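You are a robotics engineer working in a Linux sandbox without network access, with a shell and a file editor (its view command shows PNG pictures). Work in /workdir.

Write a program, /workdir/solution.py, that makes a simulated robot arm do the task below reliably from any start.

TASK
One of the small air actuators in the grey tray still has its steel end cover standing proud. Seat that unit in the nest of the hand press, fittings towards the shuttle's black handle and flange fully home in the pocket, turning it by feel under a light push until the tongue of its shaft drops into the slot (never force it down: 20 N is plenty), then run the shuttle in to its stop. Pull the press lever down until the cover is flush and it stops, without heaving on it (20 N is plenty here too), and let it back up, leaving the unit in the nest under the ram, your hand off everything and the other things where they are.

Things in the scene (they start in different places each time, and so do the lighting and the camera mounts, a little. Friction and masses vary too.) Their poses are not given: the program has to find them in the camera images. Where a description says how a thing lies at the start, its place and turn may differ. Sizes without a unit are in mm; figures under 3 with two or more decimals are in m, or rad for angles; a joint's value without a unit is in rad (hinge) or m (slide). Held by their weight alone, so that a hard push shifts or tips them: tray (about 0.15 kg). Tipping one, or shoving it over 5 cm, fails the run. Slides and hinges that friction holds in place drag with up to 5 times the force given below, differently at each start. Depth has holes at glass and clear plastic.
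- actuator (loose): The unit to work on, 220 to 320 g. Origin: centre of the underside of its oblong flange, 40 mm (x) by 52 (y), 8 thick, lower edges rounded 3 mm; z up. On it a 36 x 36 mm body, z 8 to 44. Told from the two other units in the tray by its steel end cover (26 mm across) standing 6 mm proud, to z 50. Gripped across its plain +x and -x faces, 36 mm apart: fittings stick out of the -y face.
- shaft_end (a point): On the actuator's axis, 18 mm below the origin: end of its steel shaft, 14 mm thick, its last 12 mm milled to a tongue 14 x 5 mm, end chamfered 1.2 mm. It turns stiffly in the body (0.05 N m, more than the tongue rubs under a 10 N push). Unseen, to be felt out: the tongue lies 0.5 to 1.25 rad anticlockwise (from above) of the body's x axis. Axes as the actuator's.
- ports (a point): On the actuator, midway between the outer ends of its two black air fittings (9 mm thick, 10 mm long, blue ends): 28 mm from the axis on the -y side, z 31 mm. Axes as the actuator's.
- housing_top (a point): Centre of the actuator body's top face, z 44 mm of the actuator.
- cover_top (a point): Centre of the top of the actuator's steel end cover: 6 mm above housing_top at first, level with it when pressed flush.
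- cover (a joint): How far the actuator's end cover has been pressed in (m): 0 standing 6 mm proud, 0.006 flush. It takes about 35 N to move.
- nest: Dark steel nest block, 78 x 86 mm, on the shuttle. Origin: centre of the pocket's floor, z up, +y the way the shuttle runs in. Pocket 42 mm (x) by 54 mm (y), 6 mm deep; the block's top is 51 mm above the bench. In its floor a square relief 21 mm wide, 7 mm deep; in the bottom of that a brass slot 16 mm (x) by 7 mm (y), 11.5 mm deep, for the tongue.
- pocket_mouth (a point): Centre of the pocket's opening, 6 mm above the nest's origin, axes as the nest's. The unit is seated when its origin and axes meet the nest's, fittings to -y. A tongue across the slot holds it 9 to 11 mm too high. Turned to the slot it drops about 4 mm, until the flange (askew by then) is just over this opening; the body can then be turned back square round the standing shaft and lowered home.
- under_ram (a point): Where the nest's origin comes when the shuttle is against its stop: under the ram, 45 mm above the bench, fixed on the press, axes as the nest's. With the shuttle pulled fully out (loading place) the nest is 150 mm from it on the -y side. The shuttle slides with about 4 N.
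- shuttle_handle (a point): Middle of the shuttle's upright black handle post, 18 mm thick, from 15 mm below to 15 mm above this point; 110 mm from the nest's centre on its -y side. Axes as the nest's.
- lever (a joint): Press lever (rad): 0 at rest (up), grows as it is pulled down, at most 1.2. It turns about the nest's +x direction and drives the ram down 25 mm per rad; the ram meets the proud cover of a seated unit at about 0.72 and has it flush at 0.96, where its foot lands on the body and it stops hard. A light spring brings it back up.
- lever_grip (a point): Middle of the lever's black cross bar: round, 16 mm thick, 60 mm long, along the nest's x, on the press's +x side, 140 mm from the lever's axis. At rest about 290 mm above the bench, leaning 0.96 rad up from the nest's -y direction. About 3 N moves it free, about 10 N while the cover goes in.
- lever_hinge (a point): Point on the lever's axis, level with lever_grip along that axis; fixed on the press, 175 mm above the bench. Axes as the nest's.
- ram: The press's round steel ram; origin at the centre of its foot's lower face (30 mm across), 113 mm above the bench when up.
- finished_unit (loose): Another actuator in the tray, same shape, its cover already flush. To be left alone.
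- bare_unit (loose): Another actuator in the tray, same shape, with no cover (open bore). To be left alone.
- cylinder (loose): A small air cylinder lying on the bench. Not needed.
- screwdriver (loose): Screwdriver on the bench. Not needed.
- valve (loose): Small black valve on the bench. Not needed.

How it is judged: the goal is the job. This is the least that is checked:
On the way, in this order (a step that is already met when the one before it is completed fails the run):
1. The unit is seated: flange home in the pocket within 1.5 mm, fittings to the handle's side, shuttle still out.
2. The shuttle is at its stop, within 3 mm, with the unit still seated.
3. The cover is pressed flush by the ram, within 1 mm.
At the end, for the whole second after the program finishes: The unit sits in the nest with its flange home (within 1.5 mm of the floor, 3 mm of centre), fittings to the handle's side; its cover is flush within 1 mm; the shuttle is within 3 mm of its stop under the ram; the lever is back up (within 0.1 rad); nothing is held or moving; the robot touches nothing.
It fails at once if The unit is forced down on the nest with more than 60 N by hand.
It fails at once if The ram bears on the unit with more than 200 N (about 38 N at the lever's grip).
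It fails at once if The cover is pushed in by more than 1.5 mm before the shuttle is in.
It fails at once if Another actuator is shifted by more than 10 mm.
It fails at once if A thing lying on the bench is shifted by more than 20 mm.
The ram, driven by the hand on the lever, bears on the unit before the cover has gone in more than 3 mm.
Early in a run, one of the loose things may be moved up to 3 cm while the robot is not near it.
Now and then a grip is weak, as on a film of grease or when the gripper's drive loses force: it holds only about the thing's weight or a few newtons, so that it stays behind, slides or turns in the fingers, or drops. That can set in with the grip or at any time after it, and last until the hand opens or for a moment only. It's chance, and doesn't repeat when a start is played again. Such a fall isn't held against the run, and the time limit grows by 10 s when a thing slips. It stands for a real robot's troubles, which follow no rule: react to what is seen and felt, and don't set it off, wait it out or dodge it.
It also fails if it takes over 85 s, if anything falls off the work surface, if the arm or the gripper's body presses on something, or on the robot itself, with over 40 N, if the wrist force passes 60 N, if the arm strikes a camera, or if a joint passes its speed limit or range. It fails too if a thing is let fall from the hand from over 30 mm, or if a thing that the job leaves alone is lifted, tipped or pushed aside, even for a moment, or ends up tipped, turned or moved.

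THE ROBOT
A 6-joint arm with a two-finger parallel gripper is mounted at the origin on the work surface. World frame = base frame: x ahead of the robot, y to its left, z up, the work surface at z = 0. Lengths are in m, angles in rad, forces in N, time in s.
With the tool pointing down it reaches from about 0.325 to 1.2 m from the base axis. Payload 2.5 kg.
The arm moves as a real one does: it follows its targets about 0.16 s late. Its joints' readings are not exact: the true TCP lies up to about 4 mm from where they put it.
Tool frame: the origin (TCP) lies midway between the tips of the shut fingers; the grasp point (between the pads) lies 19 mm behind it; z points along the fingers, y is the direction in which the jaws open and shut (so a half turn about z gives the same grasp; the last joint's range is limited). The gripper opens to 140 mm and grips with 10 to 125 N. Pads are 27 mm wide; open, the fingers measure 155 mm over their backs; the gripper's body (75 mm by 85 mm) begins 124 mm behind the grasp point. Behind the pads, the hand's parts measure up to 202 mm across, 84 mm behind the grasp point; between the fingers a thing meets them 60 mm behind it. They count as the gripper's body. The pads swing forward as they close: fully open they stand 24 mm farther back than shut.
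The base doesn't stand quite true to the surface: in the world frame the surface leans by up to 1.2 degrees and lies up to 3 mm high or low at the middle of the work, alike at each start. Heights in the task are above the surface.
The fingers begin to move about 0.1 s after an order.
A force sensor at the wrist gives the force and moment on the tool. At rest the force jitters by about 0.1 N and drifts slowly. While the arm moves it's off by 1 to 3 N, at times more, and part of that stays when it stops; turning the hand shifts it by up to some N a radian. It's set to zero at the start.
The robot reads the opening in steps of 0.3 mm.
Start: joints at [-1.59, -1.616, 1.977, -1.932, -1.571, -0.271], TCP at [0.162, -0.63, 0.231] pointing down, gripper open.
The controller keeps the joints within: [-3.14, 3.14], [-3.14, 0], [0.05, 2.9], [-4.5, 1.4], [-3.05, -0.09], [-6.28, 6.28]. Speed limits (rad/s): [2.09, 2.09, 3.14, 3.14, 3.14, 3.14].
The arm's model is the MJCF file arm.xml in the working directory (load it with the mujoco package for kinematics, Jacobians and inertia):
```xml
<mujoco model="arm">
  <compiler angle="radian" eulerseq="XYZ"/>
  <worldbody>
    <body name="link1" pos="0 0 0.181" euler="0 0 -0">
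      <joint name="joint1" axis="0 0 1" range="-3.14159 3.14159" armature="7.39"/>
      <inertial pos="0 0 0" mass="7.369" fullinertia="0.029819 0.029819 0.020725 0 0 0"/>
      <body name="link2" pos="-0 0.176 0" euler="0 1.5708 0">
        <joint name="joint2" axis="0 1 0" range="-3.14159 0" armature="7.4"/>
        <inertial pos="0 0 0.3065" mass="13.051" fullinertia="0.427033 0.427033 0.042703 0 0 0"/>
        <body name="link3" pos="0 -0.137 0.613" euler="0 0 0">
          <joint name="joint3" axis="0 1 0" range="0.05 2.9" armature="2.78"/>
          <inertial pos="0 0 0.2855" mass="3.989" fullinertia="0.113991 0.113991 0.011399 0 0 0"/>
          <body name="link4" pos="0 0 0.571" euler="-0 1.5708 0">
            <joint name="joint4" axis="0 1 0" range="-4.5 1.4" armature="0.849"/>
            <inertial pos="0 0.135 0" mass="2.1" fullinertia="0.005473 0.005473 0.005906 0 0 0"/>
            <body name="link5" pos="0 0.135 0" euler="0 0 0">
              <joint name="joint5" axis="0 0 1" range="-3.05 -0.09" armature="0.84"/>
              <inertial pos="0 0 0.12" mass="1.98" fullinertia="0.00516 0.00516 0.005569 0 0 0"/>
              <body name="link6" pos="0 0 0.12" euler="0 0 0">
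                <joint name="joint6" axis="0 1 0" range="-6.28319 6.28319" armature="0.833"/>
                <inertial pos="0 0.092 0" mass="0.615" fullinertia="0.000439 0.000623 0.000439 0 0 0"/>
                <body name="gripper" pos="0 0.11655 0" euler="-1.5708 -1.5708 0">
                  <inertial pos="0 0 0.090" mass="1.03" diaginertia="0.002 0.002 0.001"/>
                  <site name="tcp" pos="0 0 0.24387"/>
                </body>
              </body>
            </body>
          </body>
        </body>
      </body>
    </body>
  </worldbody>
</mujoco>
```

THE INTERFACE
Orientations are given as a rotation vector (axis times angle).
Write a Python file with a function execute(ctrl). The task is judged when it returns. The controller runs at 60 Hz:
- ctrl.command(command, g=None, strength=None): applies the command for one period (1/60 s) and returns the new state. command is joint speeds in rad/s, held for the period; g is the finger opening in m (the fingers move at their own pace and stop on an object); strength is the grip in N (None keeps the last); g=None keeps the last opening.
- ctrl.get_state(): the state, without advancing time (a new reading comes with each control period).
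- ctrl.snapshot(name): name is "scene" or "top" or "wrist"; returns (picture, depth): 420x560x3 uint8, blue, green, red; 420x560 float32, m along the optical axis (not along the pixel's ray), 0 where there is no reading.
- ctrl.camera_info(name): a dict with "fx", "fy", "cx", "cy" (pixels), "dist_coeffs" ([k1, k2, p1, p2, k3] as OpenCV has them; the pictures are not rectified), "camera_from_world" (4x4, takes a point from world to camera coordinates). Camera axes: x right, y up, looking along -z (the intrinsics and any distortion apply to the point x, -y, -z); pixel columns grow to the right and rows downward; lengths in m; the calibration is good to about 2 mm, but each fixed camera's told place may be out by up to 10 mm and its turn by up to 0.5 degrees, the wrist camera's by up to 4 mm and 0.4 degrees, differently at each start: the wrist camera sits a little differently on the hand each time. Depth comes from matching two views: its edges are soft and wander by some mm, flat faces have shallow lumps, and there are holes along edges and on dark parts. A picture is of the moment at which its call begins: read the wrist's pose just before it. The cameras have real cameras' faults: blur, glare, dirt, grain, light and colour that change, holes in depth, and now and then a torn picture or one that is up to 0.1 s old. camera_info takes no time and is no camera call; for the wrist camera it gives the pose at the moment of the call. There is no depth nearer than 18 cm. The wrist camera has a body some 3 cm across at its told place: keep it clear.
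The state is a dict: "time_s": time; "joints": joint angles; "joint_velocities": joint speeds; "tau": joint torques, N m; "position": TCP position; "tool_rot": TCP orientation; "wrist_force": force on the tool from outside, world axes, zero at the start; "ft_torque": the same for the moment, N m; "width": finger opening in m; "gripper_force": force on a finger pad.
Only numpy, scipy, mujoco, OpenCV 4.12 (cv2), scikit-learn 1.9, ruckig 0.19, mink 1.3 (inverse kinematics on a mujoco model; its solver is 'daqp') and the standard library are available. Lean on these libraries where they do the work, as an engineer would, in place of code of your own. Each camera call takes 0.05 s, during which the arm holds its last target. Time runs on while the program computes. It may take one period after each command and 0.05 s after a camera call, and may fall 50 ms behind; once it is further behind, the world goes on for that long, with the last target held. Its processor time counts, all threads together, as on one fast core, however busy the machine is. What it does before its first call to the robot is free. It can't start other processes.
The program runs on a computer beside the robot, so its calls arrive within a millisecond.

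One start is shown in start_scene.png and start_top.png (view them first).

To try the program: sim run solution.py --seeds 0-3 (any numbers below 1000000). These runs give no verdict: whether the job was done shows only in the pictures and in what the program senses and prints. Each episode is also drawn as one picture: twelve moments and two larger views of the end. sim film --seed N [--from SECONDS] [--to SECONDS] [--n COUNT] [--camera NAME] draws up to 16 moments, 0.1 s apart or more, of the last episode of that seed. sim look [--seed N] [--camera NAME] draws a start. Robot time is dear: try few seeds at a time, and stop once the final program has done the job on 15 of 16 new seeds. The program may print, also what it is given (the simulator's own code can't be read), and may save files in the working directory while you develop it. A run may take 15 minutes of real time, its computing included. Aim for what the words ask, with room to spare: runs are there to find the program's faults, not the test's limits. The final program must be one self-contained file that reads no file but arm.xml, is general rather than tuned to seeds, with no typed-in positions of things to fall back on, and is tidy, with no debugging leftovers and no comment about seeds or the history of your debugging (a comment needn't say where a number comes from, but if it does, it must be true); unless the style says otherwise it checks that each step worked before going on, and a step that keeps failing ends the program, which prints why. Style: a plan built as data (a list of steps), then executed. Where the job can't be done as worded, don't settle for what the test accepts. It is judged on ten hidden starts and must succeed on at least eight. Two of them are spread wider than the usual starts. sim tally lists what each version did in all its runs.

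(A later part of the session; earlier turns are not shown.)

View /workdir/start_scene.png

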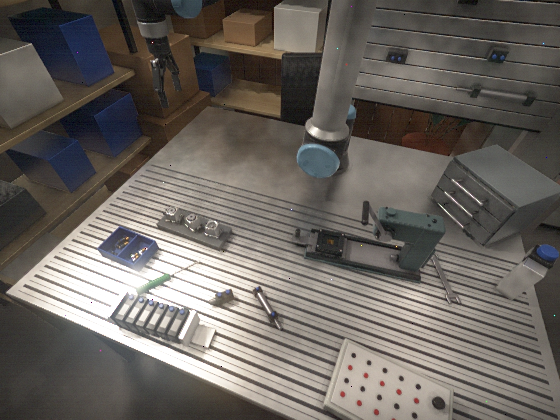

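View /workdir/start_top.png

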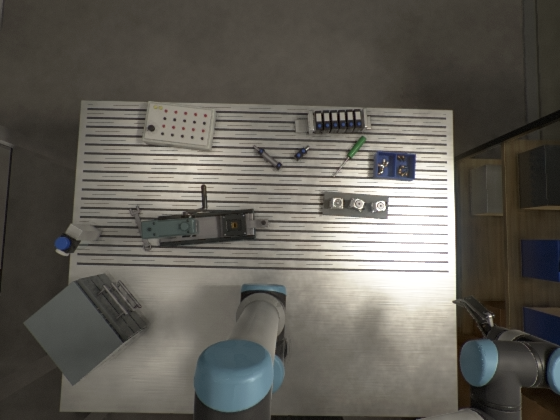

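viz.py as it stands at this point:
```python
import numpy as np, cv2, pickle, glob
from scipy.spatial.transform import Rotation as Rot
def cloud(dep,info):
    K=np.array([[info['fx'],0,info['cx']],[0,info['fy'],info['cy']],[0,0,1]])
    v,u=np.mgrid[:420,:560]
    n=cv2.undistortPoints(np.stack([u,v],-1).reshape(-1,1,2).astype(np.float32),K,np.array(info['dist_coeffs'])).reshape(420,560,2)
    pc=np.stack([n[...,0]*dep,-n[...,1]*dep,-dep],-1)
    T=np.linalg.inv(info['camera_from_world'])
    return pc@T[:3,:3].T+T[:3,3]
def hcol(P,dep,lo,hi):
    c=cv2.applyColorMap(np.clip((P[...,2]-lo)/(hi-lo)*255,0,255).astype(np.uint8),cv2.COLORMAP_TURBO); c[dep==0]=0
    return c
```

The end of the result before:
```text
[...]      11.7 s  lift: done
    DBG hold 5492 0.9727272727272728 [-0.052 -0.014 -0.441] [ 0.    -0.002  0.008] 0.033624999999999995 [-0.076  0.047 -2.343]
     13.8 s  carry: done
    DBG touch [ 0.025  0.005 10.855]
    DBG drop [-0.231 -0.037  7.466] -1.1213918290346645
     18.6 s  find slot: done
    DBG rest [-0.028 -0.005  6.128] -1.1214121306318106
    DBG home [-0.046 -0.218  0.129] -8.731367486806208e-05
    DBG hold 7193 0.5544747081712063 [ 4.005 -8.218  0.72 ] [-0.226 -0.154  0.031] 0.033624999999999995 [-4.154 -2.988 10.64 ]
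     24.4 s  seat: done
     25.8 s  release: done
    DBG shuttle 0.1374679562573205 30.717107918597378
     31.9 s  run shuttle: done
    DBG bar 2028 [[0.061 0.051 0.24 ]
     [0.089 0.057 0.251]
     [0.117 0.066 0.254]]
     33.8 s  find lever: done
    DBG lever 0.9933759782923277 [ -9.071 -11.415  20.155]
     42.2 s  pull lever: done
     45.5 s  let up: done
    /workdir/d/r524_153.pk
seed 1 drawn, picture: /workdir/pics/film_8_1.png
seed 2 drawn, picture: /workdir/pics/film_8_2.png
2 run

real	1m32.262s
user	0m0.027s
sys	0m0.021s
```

```bash
cd /workdir; cat > plot.py <<'E'
import sys,pickle,numpy as np,cv2
import solution as S
np.set_printoptions(precision=2,suppress=True,linewidth=170)
o=pickle.load(open(sys.argv[1],'rb')); N=o['job']['nest']
import mujoco
m=mujoco.MjModel.from_xml_path('arm.xml'); d=mujoco.MjData(m)
if len(sys.argv)>2:
    t0,t1,k=float(sys.argv[2]),float(sys.argv[3]),int(sys.argv[4]); q=o['snaps'][0][3]['joints'].copy()
    for i,(s,v) in enumerate(o['log']):
        q=q+v/60
        if t0<=s['time_s']<=t1 and i%k==0:
            d.qpos[:]=q; mujoco.mj_kinematics(m,d)
            T=S.inv(N)@S.pose(s['position'],s['tool_rot'])@S.inv(S.DOWN)
            print(f"{s['time_s']:.2f}",'tgt',S.apply(S.inv(N),d.site_xpos[0])*1000,'act',T[:3,3]*1000,f'{S.yaw_of(T):.2f}',s['wrist_force']@N[:3,:3],s['ft_torque']@N[:3,:3],f"{s['width']*1000:.1f} {s['gripper_force']:.0f}")
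else:
    from viz import cloud,hcol
    a=[]
    for n,(im,dep),info,st in o['snaps']:
        if n!='wrist': continue
        h=hcol(cloud(dep,info),dep,0,.16); im=im.copy(); cv2.putText(im,f"{st['time_s']:.1f}",(60,80),0,.8,(0,255,255),2)
        a.append(np.vstack([im[50:350,130:450],h[50:350,130:450]]))
    while len(a)%6: a.append(a[0]*0)
    cv2.imwrite('m.png',np.vstack([np.hstack(a[i:i+6]) for i in range(0,len(a),6)]))
E
python plot.py d/r524_153.pk; python plot.py d/r524_153.pk 13.8 24.5 8;  python plot.py d/r524_153.pk 27 31.5 6; python plot.py d/r524_153.pk 34.5 43 8; python plot.py d/r628_62.pk 28.3 30 2
```

View /workdir/m.png

View /workdir/pics/film_8_2.png

```text
13.94 tgt [-0.  -0.  41.7] act [-0.21 -0.03 42.76] -0.30 [-0.15 -0.37 -2.33] [ 0.   -0.02  0.01] 33.6 59
14.07 tgt [-0.  -0.  35.5] act [-0.1  -0.01 41.18] -0.30 [ 0.24 -0.44 -1.81] [ 0.   -0.02  0.01] 33.6 59
14.21 tgt [-0.  -0.  29.3] act [-0.12 -0.02 35.94] -0.30 [-0.58 -0.56 -2.46] [ 0.01 -0.02  0.  ] 33.6 59
14.34 tgt [-0.   -0.   28.01] act [-0.29 -0.05 30.44] -0.30 [ 0.09  0.03 -3.61] [ 0.01 -0.02  0.  ] 33.6 59
14.47 tgt [-0.   -0.   28.01] act [-0.31 -0.06 28.31] -0.30 [-0.22 -0.51 -2.57] [ 0.01 -0.03  0.  ] 33.6 59
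14.61 tgt [-0.   -0.   28.01] act [-0.25 -0.04 27.9 ] -0.30 [-0.12 -0.27 -2.41] [ 0.01 -0.02  0.01] 33.6 59
14.74 tgt [-0.   -0.   28.01] act [-0.23 -0.04 27.83] -0.30 [-0.12 -0.26 -2.37] [ 0.01 -0.02  0.01] 33.6 59
14.88 tgt [-0.   -0.   28.01] act [-0.22 -0.03 27.81] -0.30 [-0.14 -0.29 -2.49] [ 0.02 -0.02  0.  ] 33.6 59
15.01 tgt [-0.   -0.   28.01] act [-0.22 -0.03 27.81] -0.30 [-0.11 -0.28 -2.41] [ 0.01 -0.02  0.01] 33.6 59
15.14 tgt [-0.   -0.   27.83] act [-0.22 -0.03 27.81] -0.30 [-0.04 -0.24 -2.35] [ 0.01 -0.02  0.01] 33.6 59
15.28 tgt [-0.   -0.   27.47] act [-0.22 -0.03 27.64] -0.30 [-0.29 -0.34 -2.45] [ 0.01 -0.02  0.  ] 33.6 59
15.41 tgt [-0.   -0.   27.11] act [-0.22 -0.04 27.32] -0.30 [-0.   -0.32 -2.24] [ 0.   -0.02  0.  ] 33.6 59
15.54 tgt [-0.   -0.   26.76] act [-0.22 -0.04 26.97] -0.30 [-0.26 -0.26 -2.35] [ 0.01 -0.01 -0.  ] 33.6 59
15.68 tgt [-0.   -0.   26.41] act [-0.22 -0.04 26.62] -0.30 [-0.1   0.   -2.27] [ 0.01 -0.01  0.01] 33.6 59
15.81 tgt [-0.   -0.   26.06] act [-0.22 -0.04 26.27] -0.30 [-0.23 -0.13 -2.27] [ 0.01 -0.02  0.01] 33.6 59
15.94 tgt [-0.   -0.   25.74] act [-0.13 -0.02 26.01] -0.30 [-0.63 -0.1   0.54] [-0.02  0.18  0.01] 33.6 60
16.07 tgt [-0.   -0.   25.55] act [ 0.02  0.   25.85] -0.30 [-1.33 -0.35  2.95] [-0.07  0.36  0.  ] 33.6 60
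16.21 tgt [-0.   -0.   25.43] act [ 0.15  0.02 25.77] -0.31 [-0.91 -0.53  3.92] [-0.09  0.35  0.01] 33.6 60
16.34 tgt [-0.   -0.   25.33] act [ 0.29  0.04 25.73] -0.34 [ 0.02 -0.54  4.82] [-0.01  0.09  0.02] 33.6 60
16.48 tgt [-0.   -0.   25.24] act [ 0.35  0.05 25.67] -0.39 [-0.21 -0.75  3.82] [0.01 0.03 0.01] 33.6 60
16.61 tgt [-0.   -0.   25.15] act [ 0.38  0.06 25.6 ] -0.43 [-0.55 -0.25  4.42] [0.02 0.01 0.02] 33.6 60
16.74 tgt [-0.   -0.   25.06] act [ 0.4   0.06 25.52] -0.48 [-0.85 -0.87  5.07] [ 0.04 -0.    0.03] 33.6 60
16.88 tgt [-0.   -0.   24.99] act [ 0.41  0.07 25.44] -0.53 [-0.62 -1.08  5.13] [ 0.03 -0.02  0.02] 33.6 60
17.01 tgt [-0.   -0.   24.93] act [ 0.4   0.06 25.37] -0.57 [ 0.47 -0.41  4.17] [ 0.04 -0.04  0.01] 33.6 60
17.14 tgt [-0.   -0.   24.84] act [ 0.35  0.13 25.27] -0.62 [-1.33  0.74  4.42] [0.41 0.2  0.01] 33.6 60
17.27 tgt [-0.   -0.   24.76] act [ 0.33  0.14 25.18] -0.67 [-0.74  0.8   4.79] [0.42 0.18 0.01] 33.6 60
17.41 tgt [-0.   -0.   24.68] act [ 0.31  0.13 25.08] -0.71 [-1.04  1.09  4.15] [0.42 0.14 0.02] 33.6 60
17.54 tgt [-0.   -0.   24.52] act [ 0.2  -0.04 24.87] -0.76 [-0.62 -1.31  2.89] [-0.48  0.16 -0.01] 33.6 60
17.68 tgt [-0.   -0.   24.39] act [ 0.18 -0.05 24.72] -0.81 [-1.09 -1.67  2.52] [-0.39  0.1  -0.  ] 33.6 60
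17.81 tgt [-0.  -0.  24.2] act [ 0.16 -0.05 24.55] -0.85 [-0.39 -1.11  1.19] [-0.34 -0.01 -0.  ] 33.6 60
17.94 tgt [-0.   -0.   23.91] act [-0.13 -0.1  24.11] -0.90 [-0.39 -1.98 -2.13] [-0.42 -0.04 -0.01] 33.6 59
18.07 tgt [-0.   -0.   23.58] act [-0.2  -0.11 23.76] -0.95 [-0.6  -1.14 -1.65] [-0.35  0.   -0.  ] 33.6 59
18.21 tgt [-0.   -0.   23.22] act [-0.22 -0.07 23.43] -0.99 [ 0.11 -0.87 -2.51] [-0.09 -0.01  0.01] 33.6 59
18.34 tgt [-0.   -0.   22.87] act [-0.22 -0.04 23.08] -1.04 [ 0.39 -0.63 -2.56] [ 0.02 -0.03  0.01] 33.6 59
18.48 tgt [-0.   -0.   22.52] act [-0.22 -0.04 22.73] -1.09 [-0.23  0.15 -2.43] [ 0.01 -0.02  0.01] 33.6 59
18.61 tgt [-0.   -0.   22.16] act [-0.22 -0.04 22.38] -1.13 [-0.8  -0.69 -2.61] [ 0.   -0.02  0.01] 33.6 59
18.74 tgt [-0.   -0.   21.93] act [-0.23 -0.04 22.04] -1.14 [-0.2   0.17 -2.47] [ 0.01 -0.03  0.  ] 33.6 59
18.88 tgt [-0.   -0.   21.69] act [-0.22 -0.04 21.77] -1.13 [-0.53 -0.37 -2.67] [ 0.   -0.02  0.02] 33.6 59
19.01 tgt [-0.   -0.   21.44] act [-0.22 -0.04 21.53] -1.12 [-0.63 -0.22 -2.61] [ 0.01 -0.03  0.01] 33.6 59
19.14 tgt [-0.  -0.  21.2] act [-0.22 -0.03 21.29] -1.12 [-0.6  -0.42 -2.53] [ 0.01 -0.03  0.01] 33.6 59
19.27 tgt [-0. -0. 21.] act [-0.11 -0.02 21.14] -1.12 [-1.35 -0.6   0.72] [-0.04  0.21  0.  ] 33.6 60
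19.41 tgt [-0.   -0.   20.88] act [ 0.04  0.01 21.12] -1.12 [-1.55 -0.46  2.22] [-0.05  0.25 -0.01] 33.6 60
19.54 tgt [-0.   -0.   20.71] act [ 0.22  0.03 21.1 ] -1.08 [-0.67 -0.25  3.29] [-0.02  0.04 -0.02] 33.6 60
19.68 tgt [-0.  -0.  20.6] act [ 0.38  0.04 21.07] -1.01 [-0.2  -1.54  5.17] [-0.28  0.   -0.04] 33.6 60
19.81 tgt [-0.   -0.   20.59] act [ 0.48 -0.11 21.05] -0.93 [-1.5  -3.17  7.63] [-1.05  0.34 -0.1 ] 33.6 60
19.94 tgt [-0.01 -0.01 20.63] act [ 0.49 -0.12 21.05] -0.85 [-1.58 -2.81  7.  ] [-1.    0.38 -0.09] 33.6 60
20.07 tgt [-0.01 -0.02 20.65] act [ 0.47 -0.12 21.06] -0.77 [-1.45 -3.55  7.34] [-0.97  0.28 -0.1 ] 33.6 60
20.21 tgt [-0.01 -0.02 20.66] act [ 0.46 -0.13 21.06] -0.69 [-0.9  -2.09  6.02] [-0.94  0.19 -0.09] 33.6 60
20.34 tgt [-0.01 -0.02 20.64] act [ 0.45 -0.13 21.06] -0.61 [-0.31 -3.61  6.26] [-0.94  0.19 -0.08] 33.6 60
20.48 tgt [-0.01 -0.02 20.63] act [ 0.45 -0.14 21.05] -0.53 [-0.83 -2.44  6.88] [-0.95  0.24 -0.1 ] 33.6 60
20.61 tgt [-0.01 -0.03 20.62] act [ 0.45 -0.14 21.04] -0.45 [-1.12 -2.    6.72] [-0.96  0.27 -0.09] 33.6 60
20.74 tgt [-0.01 -0.03 20.61] act [ 0.45 -0.14 21.03] -0.37 [-0.81 -2.52  6.98] [-0.98  0.25 -0.09] 33.6 60
20.88 tgt [-0.01 -0.03 20.61] act [ 0.43 -0.15 21.01] -0.29 [-1.05 -3.67  6.03] [-0.99  0.18 -0.08] 33.6 60
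21.01 tgt [-0.02 -0.04 20.58] act [ 0.4  -0.17 20.96] -0.21 [ 0.18 -2.47  5.32] [-1.01 -0.01 -0.09] 33.6 60
21.14 tgt [-0.02 -0.04 20.48] act [ 0.28 -0.17 20.81] -0.13 [-0.08 -3.11  1.18] [-0.77 -0.28 -0.05] 33.6 60
21.27 tgt [-0.02 -0.04 20.2 ] act [ 0.02 -0.17 20.47] -0.05 [-0.21 -0.58 -1.17] [-0.61 -0.24 -0.04] 33.6 59
21.41 tgt [-0.02 -0.04 19.9 ] act [-0.06 -0.17 20.16] -0.01 [ 0.27 -2.05 -1.13] [-0.62 -0.08 -0.05] 33.6 59
21.54 tgt [-0.02 -0.04 19.6 ] act [-0.1  -0.18 19.86] -0.00 [-0.03 -1.89 -1.03] [-0.62 -0.03 -0.05] 33.6 59
21.68 tgt [-0.02 -0.04 19.3 ] act [-0.11 -0.18 19.55] -0.00 [-0.13 -2.11 -0.76] [-0.62 -0.   -0.04] 33.6 59
21.81 tgt [-0.02 -0.04 19.01] act [-0.11 -0.18 19.25] -0.00 [-0.09 -2.09 -0.91] [-0.63  0.01 -0.05] 33.6 59
21.94 tgt [-0.02 -0.04 18.71] act [-0.12 -0.18 18.95] -0.00 [-0.02 -2.29 -0.71] [-0.64  0.02 -0.04] 33.6 59
22.07 tgt [-0.02 -0.04 18.42] act [-0.12 -0.18 18.66] -0.00 [ 0.16 -2.24 -0.74] [-0.64  0.02 -0.04] 33.6 59
22.21 tgt [-0.02 -0.04 18.13] act [-0.12 -0.18 18.36] -0.00 [ 0.03 -2.08 -0.68] [-0.65  0.01 -0.05] 33.6 59
22.34 tgt [-0.02 -0.04 17.84] act [-0.12 -0.18 18.07] -0.00 [ 0.12 -2.08 -0.71] [-0.65  0.01 -0.04] 33.6 59
22.48 tgt [-0.02 -0.04 17.54] act [-0.12 -0.18 17.78] -0.00 [-0.05 -2.17 -0.8 ] [-0.64  0.01 -0.04] 33.6 59
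22.61 tgt [-0.02 -0.04 17.25] act [-0.12 -0.18 17.48] -0.00 [-0.04 -2.42 -0.81] [-0.65  0.   -0.05] 33.6 59
22.74 tgt [-0.02 -0.04 16.95] act [-0.12 -0.19 17.19] -0.00 [-0.08 -2.38 -0.84] [-0.67  0.   -0.05] 33.6 59
22.88 tgt [-0.02 -0.04 16.65] act [-0.12 -0.19 16.89] -0.00 [-0.25 -2.1  -0.88] [-0.67  0.01 -0.05] 33.6 59
23.01 tgt [-0.02 -0.04 16.35] act [-0.12 -0.19 16.6 ] -0.00 [-0.26 -2.23 -0.88] [-0.68  0.01 -0.04] 33.6 59
23.14 tgt [-0.02 -0.04 16.06] act [-0.12 -0.19 16.3 ] -0.00 [-0.19 -2.29 -0.55] [-0.68  0.   -0.04] 33.6 59
23.27 tgt [-0.02 -0.04 15.77] act [-0.12 -0.19 16.  ] -0.00 [-0.24 -2.22 -0.77] [-0.68  0.01 -0.04] 33.6 59
23.41 tgt [-0.02 -0.04 15.48] act [-0.12 -0.19 15.71] -0.00 [-0.09 -2.04 -0.82] [-0.68 -0.   -0.04] 33.6 59
23.54 tgt [-0.02 -0.04 15.19] act [-0.12 -0.19 15.42] -0.00 [-0.23 -2.2  -0.68] [-0.69  0.   -0.05] 33.6 59
23.68 tgt [-0.02 -0.04 14.91] act [-0.09 -0.2  15.16] -0.00 [-1.62 -2.89  2.82] [-0.95  0.53 -0.03] 33.6 60
23.81 tgt [-0.02 -0.04 14.88] act [ 0.05 -0.21 15.11] -0.00 [-3.46 -4.01  7.15] [-1.18  1.14 -0.04] 33.6 60
23.94 tgt [-0.02 -0.04 14.88] act [ 0.11 -0.21 15.1 ] -0.00 [-3.64 -4.16  7.88] [-1.22  1.27 -0.04] 33.6 60
24.07 tgt [-0.02 -0.04 14.88] act [ 0.12 -0.21 15.1 ] -0.00 [-3.79 -4.08  8.14] [-1.25  1.33 -0.04] 33.6 60
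24.21 tgt [-0.02 -0.04 14.88] act [ 0.12 -0.21 15.1 ] -0.00 [-3.88 -4.02  8.13] [-1.25  1.34 -0.04] 33.6 60
24.34 tgt [-0.02 -0.04 14.88] act [ 0.12 -0.21 15.1 ] -0.00 [-3.84 -4.07  8.19] [-1.25  1.34 -0.03] 33.6 60
27.07 tgt [  -0.  -144.5   -5. ] act [  -0.29 -144.47   -2.45] -0.00 [-0.26  0.17 -0.77] [ 0.   -0.01  0.01] 0.0 0
27.18 tgt [  -0.  -144.5   -5. ] act [  -0.15 -144.49   -4.32] -0.00 [ 0.   -0.34 -0.25] [ 0.01 -0.02  0.01] 0.0 0
27.27 tgt [  -0.  -144.5   -5. ] act [  -0.05 -144.5    -4.81] -0.00 [-0.11 -0.29 -0.1 ] [ 0.01 -0.02  0.01] 0.0 0
27.38 tgt [  -0.  -144.5   -5. ] act [  -0.02 -144.5    -4.94] -0.00 [-0.33 -0.37  0.03] [ 0.01 -0.02  0.  ] 0.0 0
27.48 tgt [  -0.  -144.5   -5. ] act [  -0.   -144.5    -4.98] -0.00 [-0.14 -0.37  0.06] [ 0.02 -0.01  0.01] 0.0 0
27.57 tgt [  -0.  -142.5   -5. ] act [  -0.01 -144.27   -4.99] 0.00 [-0.07 -0.9  -0.06] [-0.01 -0.02  0.01] 0.0 0
27.68 tgt [  -0.  -140.5   -5. ] act [   0.01 -143.17   -4.99] -0.00 [ 0.11 -0.65  0.09] [ 0.   -0.02  0.  ] 0.0 0
27.77 tgt [  -0.   -138.57   -5.  ] act [   0.01 -141.45   -4.99] -0.00 [ 0.02 -0.48 -0.05] [ 0.   -0.02  0.01] 0.0 0
27.88 tgt [  -0.   -136.78   -5.  ] act [   0.01 -139.58   -4.99] -0.00 [-0.42 -0.81 -0.02] [ 0.01 -0.02  0.01] 0.0 0
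27.98 tgt [  -0.   -135.13   -5.  ] act [   0.01 -137.75   -4.99] -0.00 [ 0.02 -0.2   0.09] [ 0.01 -0.01  0.  ] 0.0 0
28.07 tgt [  -0.   -133.61   -5.  ] act [   0.01 -136.05   -4.99] 0.00 [-0.14 -0.34  0.27] [ 0.01 -0.02  0.  ] 0.0 0
28.18 tgt [  -0.   -132.21   -5.  ] act [   0.01 -134.46   -4.99] 0.00 [ 0.02 -0.34 -0.18] [ 0.01 -0.02  0.01] 0.0 0
28.27 tgt [  -0.   -130.92   -5.  ] act [   0.   -132.99   -4.99] 0.00 [-0.04 -0.69  0.48] [ 0.01 -0.02  0.01] 0.0 0
28.38 tgt [  -0.   -129.63   -5.  ] act [   0.01 -131.9    -4.98] -0.00 [-0.18 -4.57  0.43] [-1.41  0.13  0.01] -0.0 2
28.48 tgt [  -0.   -127.85   -5.  ] act [  -0.   -130.59   -4.99] -0.00 [-0.17 -4.34  0.2 ] [-1.44  0.18  0.01] -0.0 2
28.57 tgt [  -0.   -125.27   -5.  ] act [  -0.01 -128.97   -5.  ] -0.00 [-0.63 -4.87  0.27] [-1.47  0.25  0.01] -0.0 2
28.68 tgt [  -0.   -121.54   -5.  ] act [  -0.03 -126.73   -5.01] -0.00 [-0.22 -4.99  0.63] [-1.51  0.35  0.01] -0.0 2
28.77 tgt [  -0.   -116.18   -5.  ] act [  -0.05 -123.52   -5.02] -0.00 [-1.53 -4.7   0.74] [-1.58  0.48  0.01] -0.0 2
28.88 tgt [  -0.   -108.67   -5.  ] act [  -0.08 -118.9    -5.04] -0.00 [-2.12 -4.85  1.07] [-1.67  0.69  0.02] -0.0 2
28.98 tgt [  -0.   -100.67   -5.  ] act [  -0.12 -112.51   -5.07] -0.00 [-2.29 -4.63  1.74] [-1.64  0.95  0.03] -0.0 2
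29.07 tgt [ -0.   -92.67  -5.  ] act [  -0.18 -105.03   -5.1 ] -0.00 [-2.58 -5.71  1.89] [-1.6   1.2   0.04] -0.0 2
29.18 tgt [ -0.   -84.67  -5.  ] act [ -0.25 -97.17  -5.13] -0.00 [-4.16 -5.24  3.04] [-1.57  1.45  0.05] -0.0 2
29.27 tgt [ -0.   -76.67  -5.  ] act [ -0.31 -89.21  -5.17] -0.00 [-4.19 -5.85  1.81] [-1.59  1.43  0.05] -0.0 2
29.38 tgt [ -0.   -68.67  -5.  ] act [ -0.36 -81.23  -5.21] -0.00 [-3.64 -4.96  3.07] [-1.58  1.58  0.06] -0.0 2
29.48 tgt [ -0.   -60.67  -5.  ] act [ -0.42 -73.23  -5.25] -0.00 [-3.37 -5.01  1.8 ] [-1.6   1.57  0.06] -0.0 2
29.57 tgt [ -0.   -52.67  -5.  ] act [ -0.47 -65.24  -5.29] -0.00 [-3.88 -5.24  1.33] [-1.58  1.49  0.05] -0.0 2
29.68 tgt [ -0.   -44.67  -5.  ] act [ -0.52 -57.25  -5.32] -0.00 [-5.91 -5.3   1.89] [-1.6   1.7   0.06] -0.0 2
29.77 tgt [ -0.   -36.67  -5.  ] act [ -0.56 -49.25  -5.36] -0.00 [-5.75 -5.    0.83] [-1.6   1.72  0.07] -0.0 2
29.88 tgt [ -0.   -28.67  -5.  ] act [ -0.6  -41.26  -5.39] -0.00 [-4.85 -6.05  0.5 ] [-1.61  1.56  0.06] -0.0 2
29.98 tgt [ -0.   -20.67  -5.  ] act [ -0.63 -33.27  -5.41] -0.00 [-5.83 -6.69  0.33] [-1.62  1.72  0.07] -0.0 2
30.07 tgt [ -0.   -12.67  -5.  ] act [ -0.67 -25.28  -5.44] -0.00 [-4.49 -6.01 -0.9 ] [-1.61  1.68  0.07] -0.0 2
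30.18 tgt [-0.   -5.64 -5.  ] act [ -0.69 -17.31  -5.46] -0.00 [-5.36 -4.4  -0.44] [-1.57  1.61  0.06] -0.0 2
30.27 tgt [-0.   -0.62 -5.  ] act [-0.68 -9.98 -5.46] -0.00 [-4.62 -4.91 -0.4 ] [-1.47  1.48  0.06] -0.0 2
30.38 tgt [-0.    2.97 -5.  ] act [-0.69 -4.08 -5.47] 0.00 [-4.1  -5.26 -1.04] [-1.44  1.5   0.06] -0.0 2
30.48 tgt [-0.    5.54 -5.  ] act [-0.71  0.33 -5.48] 0.00 [-4.84 -5.11 -0.57] [-1.41  1.51  0.06] -0.0 2
30.57 tgt [-0.    7.37 -5.  ] act [-0.72  3.53 -5.48] 0.00 [-4.32 -4.91 -1.01] [-1.41  1.52  0.07] -0.0 2
30.68 tgt [-0.    8.68 -5.  ] act [-0.69  4.9  -5.51] -0.00 [ -8.45 -27.58   8.01] [-9.28  2.74  0.09] 0.0 14
30.77 tgt [-0.    5.88 -5.  ] act [-0.66  5.23 -5.52] -0.00 [-11.84 -44.29  15.33] [-14.97   4.     0.11] 0.0 22
30.88 tgt [-0.   -5.44 -5.  ] act [-0.65  4.23 -5.47] -0.00 [-5.58 -5.18  0.26] [-1.68  1.7   0.06] 0.0 3
30.98 tgt [-0.   -6.69 -3.15] act [-0.01 -0.68 -5.02] -0.00 [-0.35 -1.27  0.04] [-0.08 -0.04  0.  ] 0.0 0
31.07 tgt [ -0.   -13.26  13.93] act [-0.22 -5.04 -3.34] -0.00 [-0.01 -0.02 -2.48] [ 0.04 -0.02 -0.  ] 0.0 0
31.18 tgt [ -0.   -23.7   41.07] act [ -0.46 -10.61   7.55] -0.00 [-0.2  -0.84 -2.38] [ 0.09 -0.01  0.01] 0.0 0
31.27 tgt [ -0.   -30.26  58.15] act [  0.11 -18.85  28.47] 0.00 [ 0.97 -0.84 -1.42] [-0.02 -0.02  0.01] 0.0 0
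31.38 tgt [ -0.   -30.98  60.  ] act [  0.77 -25.99  47.64] 0.00 [ 0.42 -1.21  2.86] [-0.1  -0.03  0.  ] 0.0 0
31.48 tgt [ -0.   -30.98  60.  ] act [  0.67 -29.36  56.45] -0.00 [-0.4  -0.29  0.72] [-0.04 -0.01 -0.  ] 0.0 0
34.54 tgt [ 88.    74.87 259.03] act [ 87.47  75.31 258.96] 0.00 [-0.46  0.91 -0.29] [ 1.28 -0.02  0.  ] 0.0 0
34.67 tgt [ 88.    74.87 259.03] act [ 87.88  75.03 258.93] 0.00 [-0.24 -0.02  0.06] [ 1.21 -0.01  0.  ] 0.0 0
34.81 tgt [ 88.    74.87 259.03] act [ 87.98  74.92 259.01] 0.00 [-0.2  -0.2   0.18] [ 1.21 -0.02  0.01] 0.0 0
34.94 tgt [ 88.    74.87 259.03] act [ 88.    74.88 259.03] 0.00 [-0.39 -0.13  0.07] [ 1.2  -0.01  0.01] 0.0 0
35.08 tgt [ 88.    72.99 258.02] act [ 88.02  74.68 258.92] -0.00 [-0.3   0.04 -0.12] [ 1.25 -0.01  0.01] 0.0 0
35.21 tgt [ 88.    70.51 256.63] act [ 88.01  73.15 258.07] 0.00 [0.02 0.05 0.01] [ 1.2  -0.01  0.01] 0.0 0
35.34 tgt [ 88.    68.06 255.19] act [ 88.    70.85 256.8 ] 0.00 [-0.05 -0.12  0.11] [ 1.18 -0.01  0.  ] 0.0 0
35.48 tgt [ 88.    65.65 253.71] act [ 88.    68.43 255.4 ] -0.00 [-0.55  0.    0.12] [ 1.15 -0.01  0.  ] 0.0 0
35.61 tgt [ 88.    63.26 252.17] act [ 88.    66.   253.93] -0.00 [-0.19 -0.09  0.3 ] [ 1.14 -0.02  0.01] 0.0 0
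35.74 tgt [ 88.    60.75 250.49] act [ 88.    63.61 252.4 ] -0.00 [ 0.09  0.05 -0.35] [ 1.11 -0.01  0.  ] 0.0 0
35.88 tgt [ 88.    57.58 248.25] act [ 88.01  61.06 250.68] -0.00 [0.14 0.51 0.3 ] [ 1.1  -0.01  0.01] 0.0 0
36.01 tgt [ 88.    53.55 245.2 ] act [ 88.07  57.99 248.59] -0.00 [-0.08  0.59  2.75] [ 0.87  0.09 -0.04] 0.0 1
36.14 tgt [ 88.    48.62 241.16] act [ 88.14  53.99 245.76] -0.00 [-1.44 -0.17  3.77] [ 0.17  0.17 -0.08] 0.0 2
36.27 tgt [ 88.    43.71 236.75] act [ 88.23  49.19 242.1 ] -0.00 [-2.05 -1.76  5.81] [-0.63  0.21 -0.11] 0.0 2
36.41 tgt [ 88.    39.01 232.11] act [ 88.3   44.3  237.86] -0.00 [-0.15 -3.3   4.65] [-0.7  -0.01  0.  ] -0.0 2
36.54 tgt [ 88.    34.53 227.26] act [ 88.33  39.59 233.26] -0.00 [ 0.24 -2.2   6.44] [-0.45 -0.17  0.06] -0.0 2
36.67 tgt [ 88.    30.29 222.21] act [ 88.35  35.08 228.44] -0.00 [ 0.13 -2.33  5.79] [-0.48 -0.22  0.08] -0.0 2
36.81 tgt [ 88.    26.28 216.97] act [ 88.36  30.8  223.42] -0.00 [ 0.81 -1.73  4.77] [-0.52 -0.25  0.07] -0.0 2
36.94 tgt [ 88.    22.53 211.56] act [ 88.36  26.75 218.2 ] -0.00 [ 0.   -2.01  4.43] [-0.56 -0.25  0.07] -0.0 2
37.08 tgt [ 88.    19.03 205.98] act [ 88.36  22.95 212.81] -0.00 [ 1.24 -1.65  4.86] [-0.62 -0.25  0.06] -0.0 2
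37.21 tgt [ 88.    15.8  200.24] act [ 88.36  19.41 207.24] -0.00 [ 0.09 -3.28  3.6 ] [-0.67 -0.24  0.06] -0.0 2
37.34 tgt [ 88.    12.84 194.37] act [ 88.36  16.14 201.52] -0.00 [ 0.42 -1.56  4.74] [-0.73 -0.23  0.05] -0.0 2
37.48 tgt [ 88.    10.16 188.37] act [ 88.37  13.13 195.67] -0.00 [ 0.49 -3.04  4.31] [-0.8  -0.22  0.04] -0.0 2
37.61 tgt [ 88.     7.92 182.69] act [ 88.36  10.4  189.69] -0.00 [ 0.34 -2.9   4.67] [-0.85 -0.22  0.04] -0.0 2
37.74 tgt [ 88.     6.37 178.25] act [ 88.35   8.12 184.08] -0.00 [ 0.64 -2.91  3.38] [-0.88 -0.25  0.04] -0.0 2
37.88 tgt [ 88.     5.28 174.84] act [ 88.35   6.45 179.48] -0.00 [ 0.17 -3.82  5.08] [-0.9  -0.24  0.04] -0.0 2
38.01 tgt [ 88.     4.47 172.08] act [ 88.34   5.28 175.89] -0.00 [ 0.79 -3.56  4.94] [-0.93 -0.21  0.04] -0.0 2
38.14 tgt [ 88.     3.74 169.37] act [ 88.34   4.4  172.94] -0.00 [ 0.55 -3.14  3.76] [-0.96 -0.16  0.02] -0.0 2
38.27 tgt [ 88.     3.06 166.65] act [ 88.34   3.65 170.18] -0.00 [-0.45 -4.06  3.77] [-0.98 -0.16  0.02] -0.0 2
38.41 tgt [ 88.     2.43 163.91] act [ 88.48   3.   167.76] -0.00 [-3.05 -3.89 10.48] [-1.38  1.02 -0.11] 0.0 5
38.54 tgt [ 88.     1.86 161.16] act [ 88.5    2.29 165.12] -0.00 [-3.25 -4.33 10.52] [-1.84  1.02 -0.1 ] 0.0 5
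38.67 tgt [ 88.     1.35 158.4 ] act [ 88.51   1.61 162.38] -0.00 [-3.48 -6.25 10.94] [-2.32  1.06 -0.1 ] 0.0 5
38.81 tgt [ 88.     0.89 155.63] act [ 88.53   0.99 159.62] -0.00 [-2.98 -7.38 10.43] [-2.77  1.07 -0.1 ] 0.0 5
38.94 tgt [ 88.     0.48 152.86] act [ 88.54   0.42 156.85] -0.00 [-2.92 -9.28 11.55] [-3.22  1.09 -0.09] 0.0 5
39.08 tgt [ 88.     0.19 150.54] act [ 88.55  -0.08 154.11] -0.00 [ -3.23 -10.14  11.35] [-3.64  1.07 -0.07] 0.0 5
39.21 tgt [ 88.    -0.01 148.81] act [ 88.55  -0.47 151.75] -0.00 [ -3.36 -10.88  11.4 ] [-3.91  1.05 -0.06] 0.0 5
39.34 tgt [ 88.    -0.14 147.53] act [ 88.56  -0.72 149.92] -0.00 [ -2.82 -11.61  11.33] [-4.03  1.01 -0.05] 0.0 5
39.48 tgt [ 88.    -0.23 146.58] act [ 88.58  -0.87 148.56] -0.00 [ -2.75 -11.51  11.2 ] [-4.06  0.97 -0.05] 0.0 5
39.61 tgt [ 88.    -0.29 145.83] act [ 88.59  -0.95 147.55] -0.00 [ -2.9  -11.17  10.87] [-3.92  0.93 -0.04] 0.0 5
39.74 tgt [ 88.    -0.35 145.08] act [ 88.59  -1.02 146.73] -0.00 [ -2.73 -11.29  10.94] [-3.99  0.91 -0.04] 0.0 5
39.88 tgt [ 88.    -0.41 144.34] act [ 88.6   -1.09 145.98] -0.00 [ -2.61 -11.23  10.91] [-4.01  0.89 -0.03] 0.0 5
40.01 tgt [ 88.    -0.46 143.59] act [ 88.61  -1.16 145.23] -0.00 [ -2.99 -11.52  11.1 ] [-4.03  0.87 -0.04] 0.0 5
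40.14 tgt [ 88.    -0.51 142.85] act [ 88.61  -1.21 144.48] -0.00 [ -2.44 -11.7   10.74] [-4.02  0.83 -0.03] 0.0 5
40.27 tgt [ 88.    -0.56 142.1 ] act [ 88.61  -1.27 143.73] -0.00 [ -2.66 -11.4   10.7 ] [-4.03  0.83 -0.03] 0.0 5
40.41 tgt [ 88.    -0.6  141.35] act [ 88.62  -1.32 142.98] -0.00 [ -2.35 -11.56  10.77] [-4.07  0.81 -0.03] 0.0 5
40.54 tgt [ 88.    -0.64 140.61] act [ 88.63  -1.36 142.24] -0.00 [ -2.47 -11.34  10.55] [-3.99  0.78 -0.02] 0.0 5
40.67 tgt [ 88.    -0.67 139.86] act [ 88.63  -1.39 141.49] -0.00 [ -2.38 -11.3   10.65] [-4.05  0.76 -0.02] 0.0 5
40.81 tgt [ 88.    -0.7  139.11] act [ 88.64  -1.43 140.74] -0.00 [ -2.58 -11.27  10.68] [-4.08  0.74 -0.02] 0.0 5
40.94 tgt [ 88.    -0.72 138.37] act [ 88.64  -1.46 139.99] -0.00 [ -2.21 -11.43  10.26] [-4.03  0.71 -0.02] 0.0 5
41.08 tgt [ 88.    -0.75 137.62] act [ 88.65  -1.49 139.25] -0.00 [ -2.01 -11.65  10.35] [-4.08  0.7  -0.01] 0.0 5
41.21 tgt [ 88.    -0.76 136.87] act [ 88.65  -1.52 138.5 ] -0.00 [ -2.13 -11.97  10.92] [-4.1   0.69 -0.01] 0.0 5
41.34 tgt [ 88.    -0.78 136.13] act [ 88.65  -1.54 137.75] -0.00 [ -1.89 -11.58  10.55] [-4.1   0.67 -0.  ] 0.0 5
41.48 tgt [ 88.    -0.79 135.38] act [ 88.66  -1.55 137.  ] -0.00 [ -1.92 -10.52  10.  ] [-3.82  0.63 -0.01] 0.0 5
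41.61 tgt [ 88.    -0.79 134.63] act [ 88.66  -1.55 136.25] -0.00 [ -1.76 -11.5   10.28] [-4.04  0.62 -0.01] 0.0 5
41.74 tgt [ 88.    -0.79 133.89] act [ 88.68  -1.56 135.53] -0.00 [ -2.58 -11.58  11.71] [-4.1   0.81 -0.  ] 0.0 6
41.88 tgt [ 88.    -0.79 133.33] act [ 88.77  -1.57 135.  ] -0.00 [ -5.18 -12.59  16.5 ] [-4.38  1.73  0.01] 0.0 8
42.01 tgt [ 88.    -0.79 133.33] act [ 88.84  -1.58 134.69] -0.00 [ -6.91 -12.99  19.56] [-4.52  2.32  0.01] 0.0 10
42.14 tgt [ 88.    -0.79 133.33] act [ 88.85  -1.58 134.63] -0.00 [ -7.39 -13.19  20.08] [-4.57  2.47  0.02] 0.0 10
42.27 tgt [ 88.    -0.79 134.57] act [ 88.86  -1.58 134.62] -0.00 [ -7.36 -13.21  20.15] [-4.59  2.49  0.01] 0.0 10
42.41 tgt [ 88.    -0.4  144.49] act [ 88.52  -1.47 136.47] -0.00 [ 1.05 -3.84  2.31] [-1.   -0.27 -0.01] -0.0 1
42.54 tgt [ 88.     0.7  154.37] act [ 88.32  -0.62 143.77] -0.00 [ 1.59 -2.01  2.93] [-0.42 -0.47  0.02] -0.0 1
42.67 tgt [ 88.     2.49 164.16] act [ 88.3    0.65 153.2 ] -0.00 [ 1.1  -0.56  1.47] [ 0.62 -0.42  0.04] -0.0 1
42.81 tgt [ 88.     4.97 173.8 ] act [ 88.19   2.45 162.84] -0.00 [0.33 1.65 1.09] [ 0.8  -0.14  0.03] -0.0 1
42.94 tgt [ 88.     8.13 183.26] act [ 88.12   4.83 172.43] -0.00 [1.48 0.84 1.32] [ 0.83 -0.03  0.01] -0.0 1
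28.31 tgt [ -0.   -28.67  -5.  ] act [ -0.41 -41.23  -5.18] -0.00 [-5.03 -4.92  0.42] [-1.62  1.76  0.06] -0.0 2
28.34 tgt [ -0. -26.  -5.] act [ -0.42 -38.57  -5.18] -0.00 [-3.87 -5.03  0.46] [-1.62  1.63  0.06] -0.0 2
28.38 tgt [ -0.   -23.34  -5.  ] act [ -0.43 -35.9   -5.19] -0.00 [-5.34 -5.32  0.42] [-1.63  1.75  0.07] -0.0 2
28.41 tgt [ -0.   -20.67  -5.  ] act [ -0.44 -33.23  -5.2 ] -0.00 [-5.38 -5.4   0.07] [-1.62  1.82  0.06] -0.0 2
28.44 tgt [ -0. -18.  -5.] act [ -0.45 -30.56  -5.2 ] -0.00 [-5.1  -4.98 -0.35] [-1.61  1.71  0.05] -0.0 2
28.48 tgt [ -0.   -15.34  -5.  ] act [ -0.45 -27.89  -5.21] -0.00 [-4.42 -5.12  1.11] [-1.61  1.78  0.07] -0.0 2
28.51 tgt [ -0.   -12.67  -5.  ] act [ -0.46 -25.22  -5.22] -0.00 [-3.28 -4.92  1.52] [-1.63  1.65  0.05] -0.0 2
28.54 tgt [ -0.   -10.07  -5.  ] act [ -0.46 -22.55  -5.22] -0.00 [-4.53 -6.08  0.98] [-1.62  1.8   0.06] -0.0 2
28.57 tgt [-0.   -7.73 -5.  ] act [ -0.48 -19.88  -5.23] -0.00 [-4.65 -5.33  0.84] [-1.62  1.62  0.05] -0.0 2
28.61 tgt [-0.   -5.64 -5.  ] act [ -0.48 -17.24  -5.24] -0.00 [-5.16 -5.22  0.43] [-1.58  1.78  0.06] -0.0 2
28.64 tgt [-0.   -3.78 -5.  ] act [ -0.48 -14.65  -5.24] -0.00 [-5.39 -6.02  0.16] [-1.56  1.73  0.07] -0.0 2
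28.68 tgt [-0.   -2.11 -5.  ] act [ -0.48 -12.19  -5.24] -0.00 [-5.01 -4.64 -0.28] [-1.51  1.65  0.06] -0.0 2
28.71 tgt [-0.   -0.62 -5.  ] act [-0.49 -9.87 -5.25] -0.00 [-5.41 -4.54  0.09] [-1.47  1.69  0.06] -0.0 2
28.74 tgt [-0.    0.72 -5.  ] act [-0.49 -7.72 -5.25] -0.00 [-5.   -4.02  0.13] [-1.48  1.62  0.06] -0.0 2
28.77 tgt [-0.    1.91 -5.  ] act [-0.5  -5.76 -5.26] -0.00 [-4.28 -4.1   0.75] [-1.45  1.64  0.06] -0.0 2
28.81 tgt [-0.    2.97 -5.  ] act [-0.5  -3.97 -5.26] -0.00 [-3.82 -3.75 -0.18] [-1.46  1.59  0.05] -0.0 2
28.84 tgt [-0.    3.92 -5.  ] act [-0.51 -2.34 -5.27] -0.00 [-4.49 -4.03  0.12] [-1.42  1.62  0.06] -0.0 2
28.88 tgt [-0.    4.78 -5.  ] act [-0.52 -0.88 -5.27] -0.00 [-4.38 -4.02  0.55] [-1.43  1.56  0.05] -0.0 2
28.91 tgt [-0.    5.54 -5.  ] act [-0.49 -0.12 -5.17] -0.00 [ -5.16 -26.5   -6.62] [-9.17  1.86  0.06] -0.0 13
28.94 tgt [-0.    6.22 -5.  ] act [-0.5   0.12 -5.1 ] -0.00 [ -4.58 -36.27 -10.53] [-12.74   1.56   0.05] -0.0 18
28.98 tgt [-0.    5.68 -5.  ] act [-0.5   0.34 -5.04] -0.00 [ -4.29 -45.6  -13.95] [-16.02   1.56   0.05] -0.0 23
29.01 tgt [-0.    4.66 -5.  ] act [-0.5  0.5 -5. ] -0.00 [ -4.03 -52.6  -16.31] [-18.48   1.54   0.03] -0.0 26
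```

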